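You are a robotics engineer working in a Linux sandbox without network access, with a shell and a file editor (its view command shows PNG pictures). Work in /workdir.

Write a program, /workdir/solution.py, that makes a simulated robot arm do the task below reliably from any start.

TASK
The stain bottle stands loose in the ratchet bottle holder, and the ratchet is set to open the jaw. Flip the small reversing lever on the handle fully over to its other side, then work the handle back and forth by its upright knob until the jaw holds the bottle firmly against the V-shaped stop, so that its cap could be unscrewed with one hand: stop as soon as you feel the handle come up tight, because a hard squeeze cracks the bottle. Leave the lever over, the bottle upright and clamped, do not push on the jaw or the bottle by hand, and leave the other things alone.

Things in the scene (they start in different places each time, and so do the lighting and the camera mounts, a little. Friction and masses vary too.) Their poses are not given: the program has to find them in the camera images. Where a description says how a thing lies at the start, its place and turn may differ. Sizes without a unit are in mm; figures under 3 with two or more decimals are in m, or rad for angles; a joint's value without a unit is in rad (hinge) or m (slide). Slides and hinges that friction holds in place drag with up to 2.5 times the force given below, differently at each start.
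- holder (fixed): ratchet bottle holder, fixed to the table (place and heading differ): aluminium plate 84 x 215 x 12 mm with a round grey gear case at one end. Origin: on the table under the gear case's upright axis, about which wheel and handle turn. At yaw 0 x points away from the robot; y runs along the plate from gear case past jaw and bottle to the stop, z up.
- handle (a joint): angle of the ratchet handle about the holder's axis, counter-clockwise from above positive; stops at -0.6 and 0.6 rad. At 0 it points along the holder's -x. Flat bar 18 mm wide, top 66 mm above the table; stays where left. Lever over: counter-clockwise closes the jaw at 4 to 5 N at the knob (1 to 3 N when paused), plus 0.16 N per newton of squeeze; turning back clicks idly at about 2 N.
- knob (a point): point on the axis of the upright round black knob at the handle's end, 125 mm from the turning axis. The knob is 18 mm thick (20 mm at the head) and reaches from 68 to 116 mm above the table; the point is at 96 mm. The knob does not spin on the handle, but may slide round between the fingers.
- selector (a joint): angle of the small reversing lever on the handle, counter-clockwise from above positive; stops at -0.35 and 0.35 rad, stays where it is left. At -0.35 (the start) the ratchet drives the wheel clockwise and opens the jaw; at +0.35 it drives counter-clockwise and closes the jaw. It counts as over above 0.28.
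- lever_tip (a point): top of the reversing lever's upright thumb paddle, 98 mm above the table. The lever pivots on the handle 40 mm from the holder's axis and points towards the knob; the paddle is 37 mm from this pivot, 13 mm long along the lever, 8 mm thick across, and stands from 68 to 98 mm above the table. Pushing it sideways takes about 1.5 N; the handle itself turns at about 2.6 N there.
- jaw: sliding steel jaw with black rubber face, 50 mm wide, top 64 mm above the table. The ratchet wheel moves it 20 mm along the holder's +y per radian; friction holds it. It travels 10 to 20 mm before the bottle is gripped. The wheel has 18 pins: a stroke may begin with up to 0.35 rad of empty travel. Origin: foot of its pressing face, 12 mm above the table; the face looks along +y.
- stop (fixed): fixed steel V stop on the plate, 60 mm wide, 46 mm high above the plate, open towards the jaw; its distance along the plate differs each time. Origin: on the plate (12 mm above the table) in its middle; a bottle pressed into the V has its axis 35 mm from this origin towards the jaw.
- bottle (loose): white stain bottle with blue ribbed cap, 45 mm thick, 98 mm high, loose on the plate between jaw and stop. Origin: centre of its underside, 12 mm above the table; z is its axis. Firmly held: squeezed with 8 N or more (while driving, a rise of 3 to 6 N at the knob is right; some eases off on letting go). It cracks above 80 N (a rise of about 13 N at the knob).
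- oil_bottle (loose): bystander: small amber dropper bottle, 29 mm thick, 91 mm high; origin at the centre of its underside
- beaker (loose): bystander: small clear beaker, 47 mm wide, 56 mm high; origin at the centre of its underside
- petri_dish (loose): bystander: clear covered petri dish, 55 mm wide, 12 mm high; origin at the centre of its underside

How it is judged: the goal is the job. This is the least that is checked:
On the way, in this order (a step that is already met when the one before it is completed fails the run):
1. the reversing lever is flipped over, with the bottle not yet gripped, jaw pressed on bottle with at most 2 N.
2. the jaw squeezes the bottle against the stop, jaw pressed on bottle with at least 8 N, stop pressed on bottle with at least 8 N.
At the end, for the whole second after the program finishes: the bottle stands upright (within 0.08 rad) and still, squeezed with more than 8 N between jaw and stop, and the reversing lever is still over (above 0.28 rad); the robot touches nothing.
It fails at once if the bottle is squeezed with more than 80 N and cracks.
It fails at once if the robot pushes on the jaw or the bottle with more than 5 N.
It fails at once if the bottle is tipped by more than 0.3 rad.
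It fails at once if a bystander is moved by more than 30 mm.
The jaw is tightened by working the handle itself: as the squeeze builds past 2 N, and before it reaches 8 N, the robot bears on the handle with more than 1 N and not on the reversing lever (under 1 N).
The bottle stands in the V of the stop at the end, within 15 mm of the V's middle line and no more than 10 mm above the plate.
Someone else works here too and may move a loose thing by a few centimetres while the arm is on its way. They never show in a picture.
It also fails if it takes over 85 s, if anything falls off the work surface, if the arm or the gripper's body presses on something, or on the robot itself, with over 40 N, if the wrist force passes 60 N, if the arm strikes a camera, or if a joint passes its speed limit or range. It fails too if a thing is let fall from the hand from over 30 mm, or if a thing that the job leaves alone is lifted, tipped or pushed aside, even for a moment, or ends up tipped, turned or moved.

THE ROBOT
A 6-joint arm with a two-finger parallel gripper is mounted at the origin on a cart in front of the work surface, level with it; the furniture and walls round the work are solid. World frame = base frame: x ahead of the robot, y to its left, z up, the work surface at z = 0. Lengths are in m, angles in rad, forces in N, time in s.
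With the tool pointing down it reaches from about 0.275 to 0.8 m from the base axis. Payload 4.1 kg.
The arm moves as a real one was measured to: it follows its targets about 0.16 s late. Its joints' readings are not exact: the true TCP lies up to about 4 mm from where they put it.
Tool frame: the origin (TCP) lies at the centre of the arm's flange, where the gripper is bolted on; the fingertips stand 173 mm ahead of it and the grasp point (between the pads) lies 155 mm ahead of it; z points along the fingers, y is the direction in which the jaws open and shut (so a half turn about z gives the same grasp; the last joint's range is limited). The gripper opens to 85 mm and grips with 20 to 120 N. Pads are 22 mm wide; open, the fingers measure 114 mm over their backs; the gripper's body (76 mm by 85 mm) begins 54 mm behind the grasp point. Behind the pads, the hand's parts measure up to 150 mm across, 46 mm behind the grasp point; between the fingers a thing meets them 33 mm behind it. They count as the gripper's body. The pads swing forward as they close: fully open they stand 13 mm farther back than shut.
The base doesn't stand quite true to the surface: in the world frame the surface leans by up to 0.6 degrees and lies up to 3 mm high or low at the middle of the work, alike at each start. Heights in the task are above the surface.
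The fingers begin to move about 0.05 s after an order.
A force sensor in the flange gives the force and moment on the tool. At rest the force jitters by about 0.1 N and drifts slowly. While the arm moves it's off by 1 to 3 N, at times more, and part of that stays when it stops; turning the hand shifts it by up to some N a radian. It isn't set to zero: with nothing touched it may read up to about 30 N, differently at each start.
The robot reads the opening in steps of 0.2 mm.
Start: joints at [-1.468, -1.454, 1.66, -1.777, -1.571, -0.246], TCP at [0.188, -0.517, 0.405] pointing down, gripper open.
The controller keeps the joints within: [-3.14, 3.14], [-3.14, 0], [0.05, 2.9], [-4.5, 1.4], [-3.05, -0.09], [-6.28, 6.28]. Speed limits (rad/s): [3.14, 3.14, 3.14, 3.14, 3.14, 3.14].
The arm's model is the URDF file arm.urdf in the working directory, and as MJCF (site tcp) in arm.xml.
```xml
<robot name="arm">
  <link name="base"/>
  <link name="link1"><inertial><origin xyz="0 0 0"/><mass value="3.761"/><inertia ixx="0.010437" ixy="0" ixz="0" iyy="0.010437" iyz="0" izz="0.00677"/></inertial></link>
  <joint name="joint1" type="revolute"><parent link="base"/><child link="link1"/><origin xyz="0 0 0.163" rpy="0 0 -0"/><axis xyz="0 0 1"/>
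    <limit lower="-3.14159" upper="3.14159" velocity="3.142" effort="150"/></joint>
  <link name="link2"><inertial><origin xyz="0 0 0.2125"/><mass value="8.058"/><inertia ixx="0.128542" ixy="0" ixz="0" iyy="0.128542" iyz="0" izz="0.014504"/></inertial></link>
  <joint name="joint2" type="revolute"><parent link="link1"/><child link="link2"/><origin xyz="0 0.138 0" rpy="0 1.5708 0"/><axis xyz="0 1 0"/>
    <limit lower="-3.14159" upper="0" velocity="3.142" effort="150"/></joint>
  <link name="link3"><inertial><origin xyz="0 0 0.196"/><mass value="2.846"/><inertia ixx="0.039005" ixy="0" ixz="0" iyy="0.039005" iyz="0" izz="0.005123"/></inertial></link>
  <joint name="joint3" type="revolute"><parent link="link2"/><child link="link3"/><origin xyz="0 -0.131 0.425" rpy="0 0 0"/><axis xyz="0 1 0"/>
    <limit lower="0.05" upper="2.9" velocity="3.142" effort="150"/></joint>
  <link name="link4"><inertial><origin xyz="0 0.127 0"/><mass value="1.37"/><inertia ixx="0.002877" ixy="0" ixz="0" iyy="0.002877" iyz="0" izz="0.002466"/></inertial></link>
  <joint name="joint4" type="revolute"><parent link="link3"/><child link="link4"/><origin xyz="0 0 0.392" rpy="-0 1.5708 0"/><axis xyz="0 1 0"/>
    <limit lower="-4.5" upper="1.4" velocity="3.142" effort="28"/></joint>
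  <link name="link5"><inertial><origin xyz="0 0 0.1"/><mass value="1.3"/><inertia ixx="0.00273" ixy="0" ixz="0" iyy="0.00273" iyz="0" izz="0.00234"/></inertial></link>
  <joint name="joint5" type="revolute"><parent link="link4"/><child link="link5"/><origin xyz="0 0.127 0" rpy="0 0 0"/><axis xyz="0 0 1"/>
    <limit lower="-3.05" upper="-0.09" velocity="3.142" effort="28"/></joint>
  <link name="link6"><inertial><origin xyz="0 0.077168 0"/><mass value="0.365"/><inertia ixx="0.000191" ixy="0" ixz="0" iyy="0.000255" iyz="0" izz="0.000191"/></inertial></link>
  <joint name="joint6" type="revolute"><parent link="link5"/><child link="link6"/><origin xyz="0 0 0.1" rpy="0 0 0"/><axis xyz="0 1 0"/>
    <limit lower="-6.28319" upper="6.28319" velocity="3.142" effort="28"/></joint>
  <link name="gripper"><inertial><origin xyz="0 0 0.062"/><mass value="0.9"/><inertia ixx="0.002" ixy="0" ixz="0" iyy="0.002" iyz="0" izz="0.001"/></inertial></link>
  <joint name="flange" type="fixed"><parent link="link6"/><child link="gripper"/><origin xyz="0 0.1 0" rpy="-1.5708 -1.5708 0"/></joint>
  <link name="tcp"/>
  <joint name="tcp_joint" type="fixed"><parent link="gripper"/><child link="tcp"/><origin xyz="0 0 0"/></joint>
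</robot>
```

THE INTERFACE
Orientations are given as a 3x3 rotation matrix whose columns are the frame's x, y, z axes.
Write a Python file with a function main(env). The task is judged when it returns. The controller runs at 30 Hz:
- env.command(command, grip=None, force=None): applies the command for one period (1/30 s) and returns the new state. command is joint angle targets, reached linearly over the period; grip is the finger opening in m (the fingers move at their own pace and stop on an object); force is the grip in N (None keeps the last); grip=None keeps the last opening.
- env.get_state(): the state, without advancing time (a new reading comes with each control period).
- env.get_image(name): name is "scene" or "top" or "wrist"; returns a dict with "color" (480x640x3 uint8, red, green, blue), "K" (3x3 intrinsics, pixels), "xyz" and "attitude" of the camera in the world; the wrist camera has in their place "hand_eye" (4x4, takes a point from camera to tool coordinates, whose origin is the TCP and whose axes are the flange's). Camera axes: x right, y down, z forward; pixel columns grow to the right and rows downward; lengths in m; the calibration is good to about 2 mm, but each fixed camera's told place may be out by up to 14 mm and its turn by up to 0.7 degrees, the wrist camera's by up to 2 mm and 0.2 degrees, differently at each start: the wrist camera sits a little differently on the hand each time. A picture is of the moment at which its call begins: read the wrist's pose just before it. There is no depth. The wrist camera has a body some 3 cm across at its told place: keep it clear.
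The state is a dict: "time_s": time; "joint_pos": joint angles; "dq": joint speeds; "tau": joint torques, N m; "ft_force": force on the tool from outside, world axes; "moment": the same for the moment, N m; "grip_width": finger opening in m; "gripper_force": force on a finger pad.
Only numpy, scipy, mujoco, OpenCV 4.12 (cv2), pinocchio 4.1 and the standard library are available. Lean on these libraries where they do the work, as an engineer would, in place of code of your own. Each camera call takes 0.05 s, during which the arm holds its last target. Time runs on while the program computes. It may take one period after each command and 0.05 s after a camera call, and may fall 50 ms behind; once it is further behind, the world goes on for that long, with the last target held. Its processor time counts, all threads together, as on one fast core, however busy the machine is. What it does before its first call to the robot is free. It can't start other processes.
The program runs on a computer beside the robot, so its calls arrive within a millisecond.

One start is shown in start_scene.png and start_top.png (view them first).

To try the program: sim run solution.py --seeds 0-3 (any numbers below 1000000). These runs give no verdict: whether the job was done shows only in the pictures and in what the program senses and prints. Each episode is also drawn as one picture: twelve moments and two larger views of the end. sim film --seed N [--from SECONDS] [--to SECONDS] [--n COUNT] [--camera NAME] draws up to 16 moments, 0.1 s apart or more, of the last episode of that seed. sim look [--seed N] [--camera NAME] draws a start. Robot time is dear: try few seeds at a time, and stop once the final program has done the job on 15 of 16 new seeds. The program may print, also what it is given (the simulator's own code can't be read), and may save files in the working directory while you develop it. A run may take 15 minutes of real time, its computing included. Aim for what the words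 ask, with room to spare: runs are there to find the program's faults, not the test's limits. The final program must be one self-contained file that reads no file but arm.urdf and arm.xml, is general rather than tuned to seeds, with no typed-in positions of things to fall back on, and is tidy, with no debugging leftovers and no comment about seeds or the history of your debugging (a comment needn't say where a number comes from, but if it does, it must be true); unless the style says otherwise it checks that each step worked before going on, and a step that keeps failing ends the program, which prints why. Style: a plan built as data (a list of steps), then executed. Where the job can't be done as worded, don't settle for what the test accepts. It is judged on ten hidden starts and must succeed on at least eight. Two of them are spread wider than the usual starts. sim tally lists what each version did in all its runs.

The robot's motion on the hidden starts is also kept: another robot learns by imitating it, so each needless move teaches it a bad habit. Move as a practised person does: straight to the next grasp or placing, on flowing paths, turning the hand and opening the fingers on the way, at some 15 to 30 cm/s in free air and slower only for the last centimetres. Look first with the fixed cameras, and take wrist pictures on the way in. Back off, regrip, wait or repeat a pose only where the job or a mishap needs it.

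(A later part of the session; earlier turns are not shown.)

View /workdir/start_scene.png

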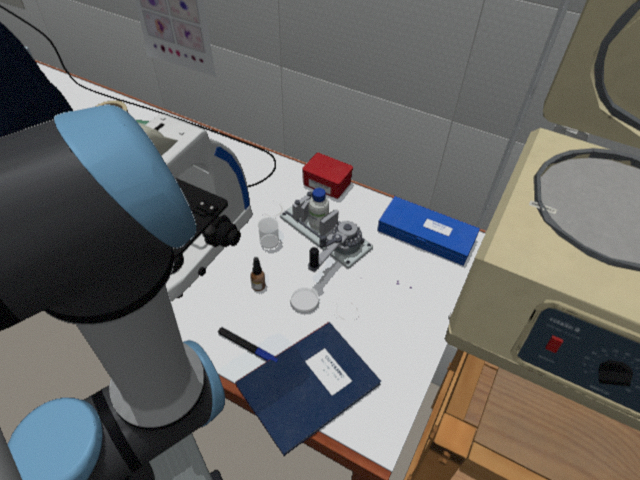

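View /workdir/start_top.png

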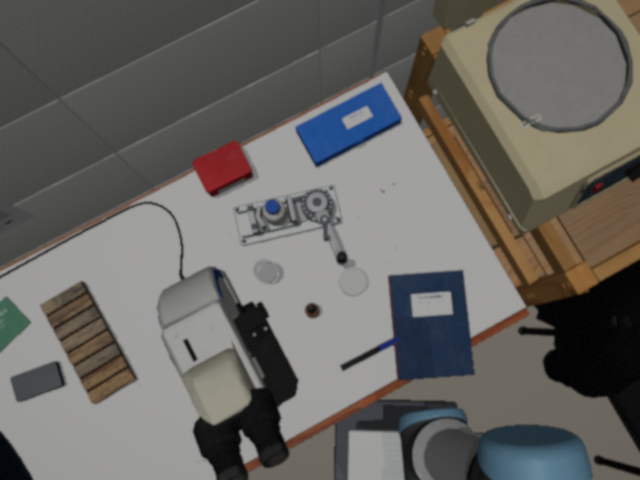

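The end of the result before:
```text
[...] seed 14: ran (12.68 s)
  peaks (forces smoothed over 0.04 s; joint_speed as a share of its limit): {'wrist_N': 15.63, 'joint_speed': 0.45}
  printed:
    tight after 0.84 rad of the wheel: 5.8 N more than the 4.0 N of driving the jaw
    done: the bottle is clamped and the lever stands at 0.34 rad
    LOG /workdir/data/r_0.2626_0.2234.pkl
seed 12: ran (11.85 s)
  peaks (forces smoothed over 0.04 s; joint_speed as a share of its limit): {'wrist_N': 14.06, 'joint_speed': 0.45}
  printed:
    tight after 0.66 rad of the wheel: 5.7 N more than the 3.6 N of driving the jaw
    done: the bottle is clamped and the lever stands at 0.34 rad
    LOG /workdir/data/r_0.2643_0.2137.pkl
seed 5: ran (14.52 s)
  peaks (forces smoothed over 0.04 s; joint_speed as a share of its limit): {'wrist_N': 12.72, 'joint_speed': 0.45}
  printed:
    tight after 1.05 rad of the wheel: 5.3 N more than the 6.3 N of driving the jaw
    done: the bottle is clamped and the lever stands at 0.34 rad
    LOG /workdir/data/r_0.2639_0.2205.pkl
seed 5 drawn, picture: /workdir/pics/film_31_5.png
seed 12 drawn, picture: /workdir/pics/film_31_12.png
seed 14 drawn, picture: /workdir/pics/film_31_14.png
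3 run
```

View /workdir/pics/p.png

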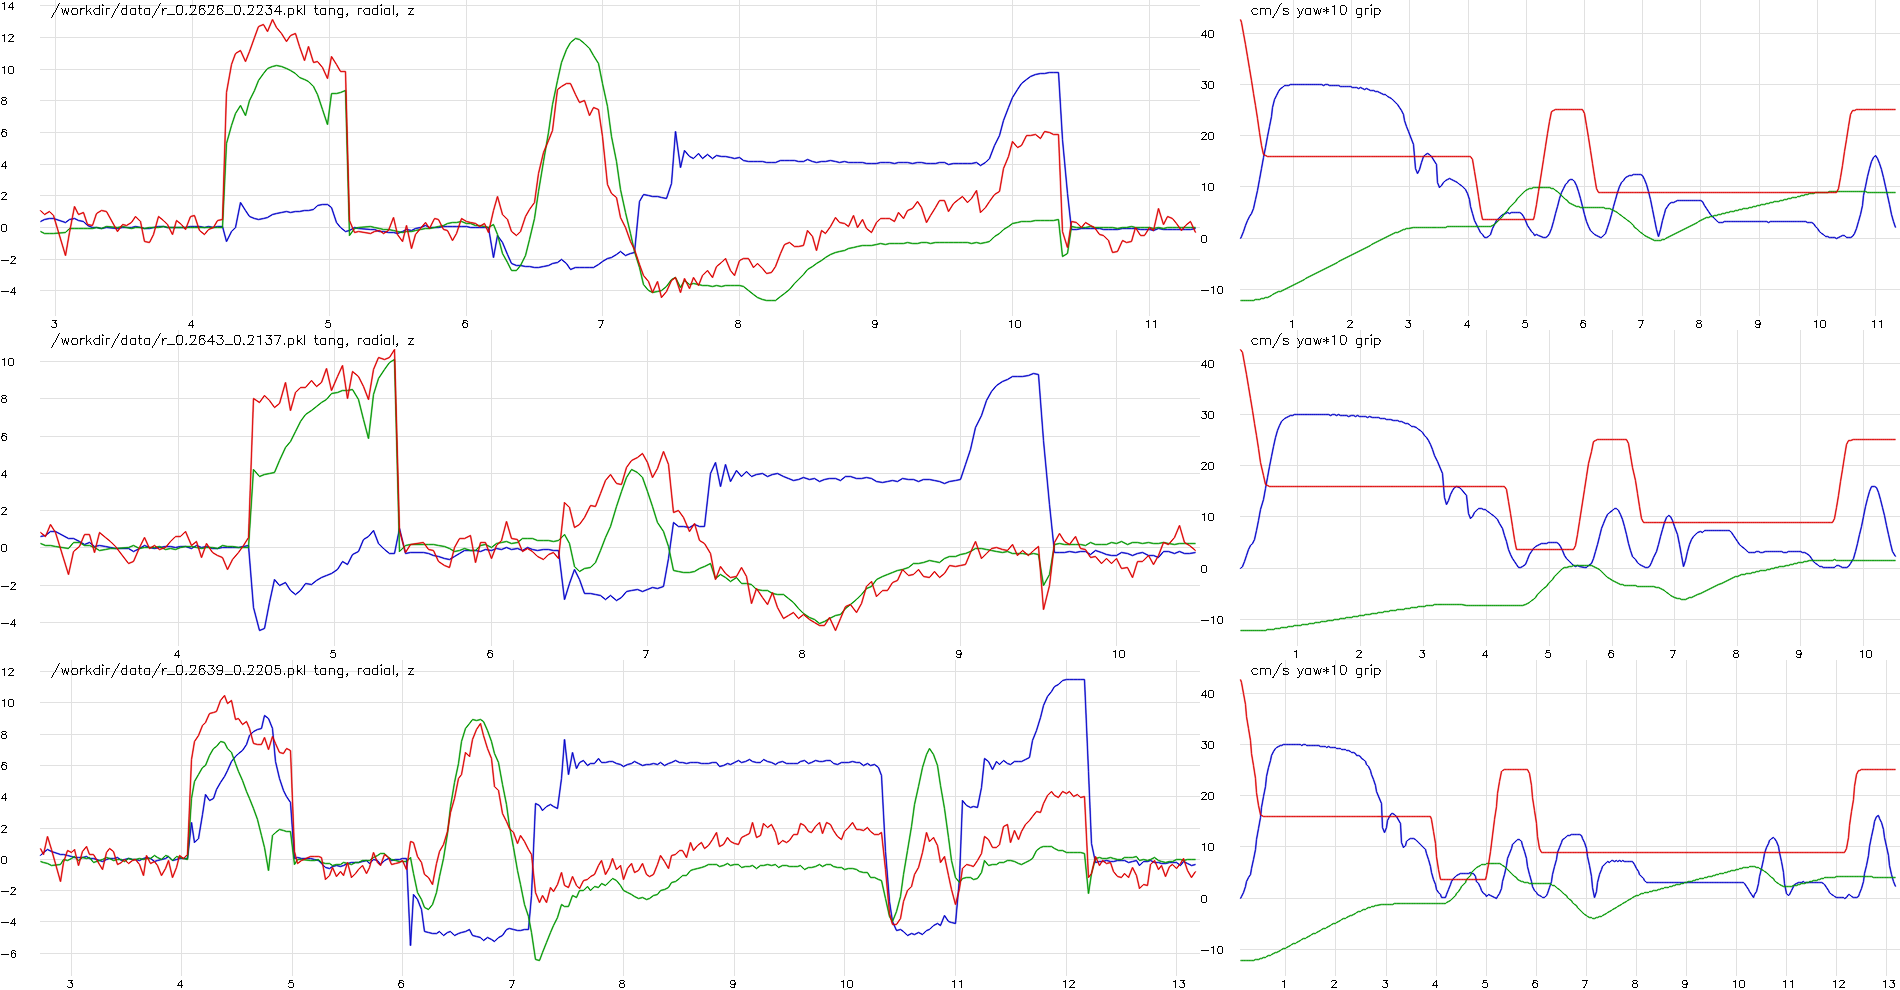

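```bash
cd /workdir; sim film --seed 14 --from 3.6 --to 6.6 --n 12 --camera wrist; sed -n '1,62p;385,720p' solution.py
```

View /workdir/pics/film_31_14.png

```text
picture: /workdir/pics/part_0_14.png
"""Clamp the stain bottle in the ratchet holder.

An edge model of the holder is fitted to a fixed camera's picture, then to wrist pictures taken on
the way in. The hand pinches the reversing lever's paddle and turns it over, slides out along the
handle to the knob, and ratchets until the handle is felt to come up tight.

Points and directions in the table's plane are complex numbers, x + iy. Units are m, rad, N and s.
"""
from collections import namedtuple

import cv2
import mujoco
import numpy as np
from scipy.interpolate import BSpline
from scipy.optimize import least_squares
from scipy.spatial.transform import Rotation

cv2.setNumThreads(1)

# The robot
DT = 1 / 30
LAG = 0.15                 # the arm follows its targets this late
TIP = 0.173                # flange to fingertips
MOMENT_ARM = 0.24          # moment reading per newton of sideways force at the pads
BUMP = 12.0                # a force that means a collision on a free move
TUCK_RADIUS = 0.33         # the swing to the bench is drawn in towards this radius

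# Edges of the fixed furniture beside the work (centrifuge, microscope) that strokes keep clear of
FURNITURE = [(0.51 - 0.14j, 0.79 + 0.02j), (0.24 + 0.24j, 0.38 + 0.32j)]
CLEARANCE = 0.095

# The holder
KNOB_R = 0.125
PIVOT_R = 0.040
PADDLE_R = 0.037
HUB_Z = 0.067
LEVER_STOP = 0.35
HANDLE_STOP = 0.6
PITCH = 2 * np.pi / 18     # of the wheel's pins
LEVER_OVER = 0.31

# Handling
PADDLE_OPENING = 0.032
KNOB_OPENING = 0.050       # wide enough to slide from the paddle to the knob
PADDLE_WIDTHS = (0.005, 0.012)
KNOB_WIDTHS = (0.014, 0.023)
WORK_TIP = 0.082           # fingertip height: above the lever's arm, below the top of its paddle
OVERTURN = 0.08            # the hand turns this far past the lever's stop to seat it
LEVER_FORCE_LIMIT = 28.0
GRIP_FORCE = 20.0

# Ratcheting; angles and speeds are the handle's, forces are at the knob
SWEEP = (-0.53, 0.50)
SWEEP_RESERVE = 0.05       # a stroke may run on this far when the squeeze has already begun
PAWL_MARGIN = 0.07         # turning back this far past a pin lets the pawl drop behind it
TAKE_UP = PITCH + 0.06     # by now the first stroke drives the jaw but cannot yet squeeze
TURNS_TO_GRIP = (0.5, 1.0)  # range of wheel travel before the bottle is gripped
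BACK_SPEED, DRIVE_SPEED, FEEL_SPEED, TURN_ACCEL = 1.0, 0.6, 0.27, 4.0
ENGAGE_STEP = 1.2          # driving the jaw takes at least this much more than empty travel
RISE_FIRM, RISE_TIGHT, RISE_AIM = 3.0, 4.3, 5.5
KNOB_FORCE_LIMIT = 18.0
COMPLIANCE = 2e-4          # m/s per N with which the hand yields across the knob's arc
# counter-clockwise side, fingertip height, turn of the hand, and the speed there
Way = namedtuple("Way", "out side tip turn speed")


def at_paddle(angle, tip, speed):
    """The hand in line with the lever, over its paddle, when the lever is at the given angle."""
    paddle = PIVOT_R + PADDLE_R * np.exp(1j * angle)
    return Way(paddle.real, paddle.imag, tip, angle, speed)


def hand_at(holder, out, side, tip, turn=0.0):
    """Hand pose over the handle: the fingers close across it, the camera is on the hub's side."""
    xy = hub_of(holder) + np.exp(1j * holder[HEADING]) * complex(out, side)
    return np.array([xy.real, xy.imag, holder[Z] + tip + TIP, holder[HEADING] + turn - np.pi])


class Job:
    """What the steps share: the arm, the holder's pose as last seen, and the crank in hand."""

    def __init__(self, env):
        self.arm = Arm(env)
        self.holder = None
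        self.crank = None

    def travel(self, route, grip=None, via=()):
        """Follow a route, yielding each period. It bends smoothly to a newly seen holder pose."""
        lead_in = [self.arm.target, *via]

        def points(holder):
            return np.array(lead_in + [hand_at(holder, *way[:4]) for way in route])

        speeds = [route[0].speed] * len(lead_in) + [way.speed for way in route]
        eased, smooth = self.holder.copy(), self.holder.copy()
        for weights in spline_weights(points(self.holder), np.array(speeds)):
            eased += 0.35 * (self.holder - eased)
            smooth += 0.35 * (eased - smooth)
            self.arm.command(weights @ points(smooth), grip)
            yield

    def expect_free(self):
        force = np.hypot(abs(self.arm.side_force), self.arm.lift_force)
        if force > BUMP:
            raise Mishap(f"the hand met something with {force:.0f} N")


# -------------------------------------------------------------------------------------- ratcheting

def clear_sweep(holder):
    """Lowest and highest heading of a stroke: at least half the sweep, away from the furniture."""
    headings = holder[YAW] + np.pi + np.linspace(*SWEEP, 100)
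    knob = hub_of(holder) + KNOB_R * np.exp(1j * headings)
    room = np.min([np.abs(knob - a - (b - a) * np.clip(((knob - a) / (b - a)).real, 0, 1))
                   for a, b in FURNITURE], axis=0)
    clear = headings[room >= min(CLEARANCE, np.median(room))]
    return clear[0], clear[-1]


class Crank:
    """Turns the gripped knob about the hub and keeps track of how the handle feels."""

    def __init__(self, arm, holder):
        self.arm, self.holder = arm, holder.copy()
        self.low, self.high = clear_sweep(holder)
        self.radius, self.tip = KNOB_R, WORK_TIP
        self.steps, self.loads = [], []    # angle turned and resistance, each period forwards
        self.level = -np.inf               # resistance of driving the free jaw

    @property
    def target(self):
        return self.holder[HEADING]

    @property
    def heading(self):
        return np.pi + np.angle(hub_of(self.holder) - self.arm.xy)

    @property
    def force(self):
        """Force on the hand: the real part is outwards, the imaginary part counter-clockwise."""
        return self.arm.side_force * np.exp(-1j * self.heading)

    @property
    def rise(self):
        return -self.force.imag - self.level

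    @property
    def driven(self):
        """Angle through which the wheel has been driven, leaving out the empty travel."""
        return sum(step for step, load in zip(self.steps, self.loads)
                   if load > self.level - ENGAGE_STEP)

    def turn_to(self, heading):
        """One period on the knob's arc, yielding to forces across it."""
        lift = self.arm.lift_force
        self.radius += COMPLIANCE * DT * self.force.real
        self.tip += COMPLIANCE * DT * (lift - np.clip(lift, -3, 3))
        self.holder[HEADING] = heading
        self.arm.command(hand_at(self.holder, self.radius, 0, self.tip))
        if not self.arm.holds(KNOB_WIDTHS):
            raise Mishap("the knob slipped out of the fingers")

    def back(self, end):
        """Turn the handle idly clockwise."""
        speed = 0.0
        while self.target > end:
            speed = min(speed + TURN_ACCEL * DT, BACK_SPEED,
                        np.sqrt(2 * TURN_ACCEL * (self.target - end)))
            self.turn_to(max(self.target - speed * DT, end))
            if self.force.imag > KNOB_FORCE_LIMIT:
                raise Mishap("the handle is blocked on its way back")

    def note(self, step):
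        """Follow the driving resistance: freely at first, later only where it lies level."""
        self.steps.append(step)
        self.loads.append(-self.force.imag)
        behind = np.cumsum(self.steps[::-1])
        recent = self.loads[-max(3, np.searchsorted(behind, 0.06) + 1):]
        if behind[-1] < TAKE_UP:
            self.level = np.median(self.loads[-3:])
        elif np.ptp(recent) < 0.6 and np.median(recent) > self.level - ENGAGE_STEP:
            self.level = np.median(recent)

    def forward(self):
        """One driving stroke; True if the handle came up tight.

        The target's lead over the hand shrinks as the resistance rises, so that the lagging arm
        does not run on into a hard squeeze.
        """
        speed = 0.0
        for _ in range(round(10 / DT)):
            before = self.heading
            rise = max(self.rise, 0.0) if sum(self.steps) >= TAKE_UP else 0.0
            if rise > RISE_TIGHT:
                if self.stays_tight():
                    return True
                continue
            end = self.high + SWEEP_RESERVE * (rise > 1.0)
            if before > end - 0.015:
                return False
            cruise = np.interp(self.driven, [0.25, 0.38], [DRIVE_SPEED, FEEL_SPEED])
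            speed = min(speed + TURN_ACCEL * DT, cruise,
                        np.sqrt(2 * TURN_ACCEL * max(end - self.target, 0)))
            lead = cruise * (LAG + DT) * (1 - rise / RISE_AIM)
            self.turn_to(max(self.target, min(self.target + speed * DT, before + lead)))
            if self.heading > before:
                self.note(self.heading - before)
            if self.loads and self.loads[-1] > KNOB_FORCE_LIMIT:
                raise Mishap("the handle is too stiff to turn")
        raise Mishap("the stroke makes no headway")

    def stays_tight(self):
        """Stop turning; the resistance falls again if the bottle was only settling into the V."""
        if self.rise > RISE_AIM:
            self.turn_to(min(self.target, self.heading + 0.01))
        self.arm.hold(lambda: self.rise < RISE_FIRM, 0.25)
        return self.rise >= RISE_FIRM

    def wind_up(self):
        """Turn back by as many pins as the jaw may still need and the sweep allows."""
        needed = np.ceil((TURNS_TO_GRIP[1] + 0.1 - self.driven) / PITCH)
        room = (self.target - self.low - PAWL_MARGIN) // PITCH
        pins = max(1, min(needed, room))
        self.back(max(self.low, self.target - pins * PITCH - PAWL_MARGIN))


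# ------------------------------------------------------------------------------------------- steps

def find_holder(job, cameras):
    for name in cameras:
        view = job.arm.fixed_view(name)
        job.holder = rough_pose(view)
        if view.support(HOLDER, job.holder) > GOOD_SUPPORT:
            return
    raise Mishap("no fixed camera shows the holder")


def reach_lever(job, route):
    """Swing over the handle and come down round the paddle, with two pictures on the way."""
    arm = job.arm
    goal = hand_at(job.holder, *route[-1][:4])
    via = []
    if np.linalg.norm((goal - arm.target)[:2]) > 0.3:
        middle = (goal + arm.target) / 2
        middle[:2] *= TUCK_RADIUS / np.linalg.norm(middle[:2])
        middle[2] = arm.target[2] + 0.025
        via.append(middle)
    views = []
    for _ in job.travel(route, PADDLE_OPENING, via):
        above = arm.pose[2] - goal[2]
        if not views and abs(arm.xy - complex(*goal[:2])) < 0.015 and above > 0.09:
            arm.tare()
            views.append(arm.wrist_view())
            fit = fine_pose(views[0], job.holder)
            if min(views[0].support(part, fit) for part in (HUB, HOLDER)) < GOOD_SUPPORT:
                raise Mishap("the wrist camera cannot make out the holder")
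            job.holder = fit
        elif len(views) == 1 and above < 0.08:
            arm.tare()
            views.append(arm.wrist_view())
            job.holder = refine(views, HOLDER, job.holder, [X, Y, Z, YAW, HEADING, LEVER])
        if views:
            job.expect_free()


def flip_lever(job, end):
    """Pinch the paddle and turn it about its pivot; a mere push may turn the handle instead."""
    arm = job.arm
    route = [at_paddle(angle, WORK_TIP, 0.05) for angle in np.linspace(job.holder[LEVER], end, 8)]
    if np.linalg.norm((hand_at(job.holder, *route[0][:4]) - arm.target)[:3]) > 0.002:
        for _ in job.travel(route[:1]):
            job.expect_free()
    arm.close()
    if arm.holds(PADDLE_WIDTHS):
        for _ in job.travel(route[1:]):
            if abs(arm.side_force) > LEVER_FORCE_LIMIT:
                break
        arm.settle(0.001)
    arm.open(KNOB_OPENING, enough=0.018)


def take_knob(job, route):
    arm = job.arm
    if arm.state["gripper_force"] > 1.0:
        arm.open(KNOB_OPENING, enough=0.04)
        job.holder = handle_pose(arm.wrist_view(), job.holder)
        route = route[-1:]
    for _ in job.travel(route):
        job.expect_free()
    arm.command(arm.target, 0.0)
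    arm.hold(lambda: arm.width < 0.036, 0.5)
    if arm.state["gripper_force"] < 0.3:
        arm.tare()
    arm.close()


def ratchet(job):
    crank = job.crank = Crank(job.arm, job.holder)
    if crank.target - crank.low > 0.15 or crank.high - crank.target < 1.5 * PITCH:
        crank.back(crank.low)
    for _ in range(8):
        if crank.forward():
            job.holder[HEADING] = crank.heading
            return
        if crank.driven > 1.6 * TURNS_TO_GRIP[1]:
            break
        crank.wind_up()
    raise Mishap("the handle does not come up tight")


def let_go(job, route):
    arm = job.arm
    arm.open(KNOB_OPENING, enough=0.034)
    for _ in job.travel(route):
        job.expect_free()
    arm.settle(0.002)


# ------------------------------------------------------------------------------------------ checks

def check_round_lever(job):
    job.expect_free()
    if abs(job.arm.width - PADDLE_OPENING) > 0.004:
        raise Mishap("the fingers are not open round the lever")


def check_lever_over(job):
    job.holder = handle_pose(job.arm.wrist_view(), job.holder)
    if job.holder[LEVER] < LEVER_OVER:
        raise Mishap(f"the lever stands at {job.holder[LEVER]:.2f} rad")


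def check_knob_held(job):
    if not job.arm.holds(KNOB_WIDTHS):
        raise Mishap(f"the fingers closed to {job.arm.width * 1000:.0f} mm, not on the knob")


def check_tight(job):
    crank = job.crank
    print(f"tight after {crank.driven:.2f} rad of the wheel: "
          f"{crank.rise:.1f} N more than the {crank.level:.1f} N of driving the jaw")
    if crank.driven < 0.6 * TURNS_TO_GRIP[0]:
        raise Mishap("the handle stiffened before the jaw could have reached the bottle")


def check_left_clamped(job):
    if abs(job.arm.side_force) > 2.0:
        raise Mishap("the hand still touches something")
    check_lever_over(job)


# -------------------------------------------------------------------------------------------- plan

Step = namedtuple("Step", "name action arguments check tries")

PLAN = [
    Step("find the holder", find_holder, [("top", "scene")], None, 2),
    Step("reach round the lever", reach_lever,
         [[Way(0.085, -0.013, 0.255, -LEVER_STOP, 0.30), at_paddle(-LEVER_STOP, 0.195, 0.16),
           at_paddle(-LEVER_STOP, 0.135, 0.14), at_paddle(-LEVER_STOP, WORK_TIP, 0.08)]],
         check_round_lever, 3),
    Step("flip the lever", flip_lever, [LEVER_STOP + OVERTURN], check_lever_over, 3),
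    Step("take the knob", take_knob,
         [[Way(0.082, 0.004, WORK_TIP, 0.2, 0.10), Way(0.100, 0, WORK_TIP, 0, 0.15),
           Way(KNOB_R, 0, WORK_TIP, 0, 0.10)]],
         check_knob_held, 2),
    Step("ratchet until tight", ratchet, [], check_tight, 1),
    Step("let go", let_go, [[Way(KNOB_R, 0, 0.150, 0, 0.18)]], check_left_clamped, 2),
]


def run(step, job):
    """Do a step until its check passes; False if it keeps failing."""
    for attempt in range(1, step.tries + 1):
        try:
            step.action(job, *step.arguments)
            if step.check:
                step.check(job)
            return True
        except Mishap as mishap:
            print(f"{step.name}, try {attempt} of {step.tries}: {mishap}")
    return False


def main(env):
    job = Job(env)
    for step in PLAN:
        if not run(step, job):
            print(f"stopped: could not {step.name}")
            job.arm.open(KNOB_OPENING, enough=0.04)
            return
    print(f"done: the bottle is clamped and the lever stands at {job.holder[LEVER]:.2f} rad")
```

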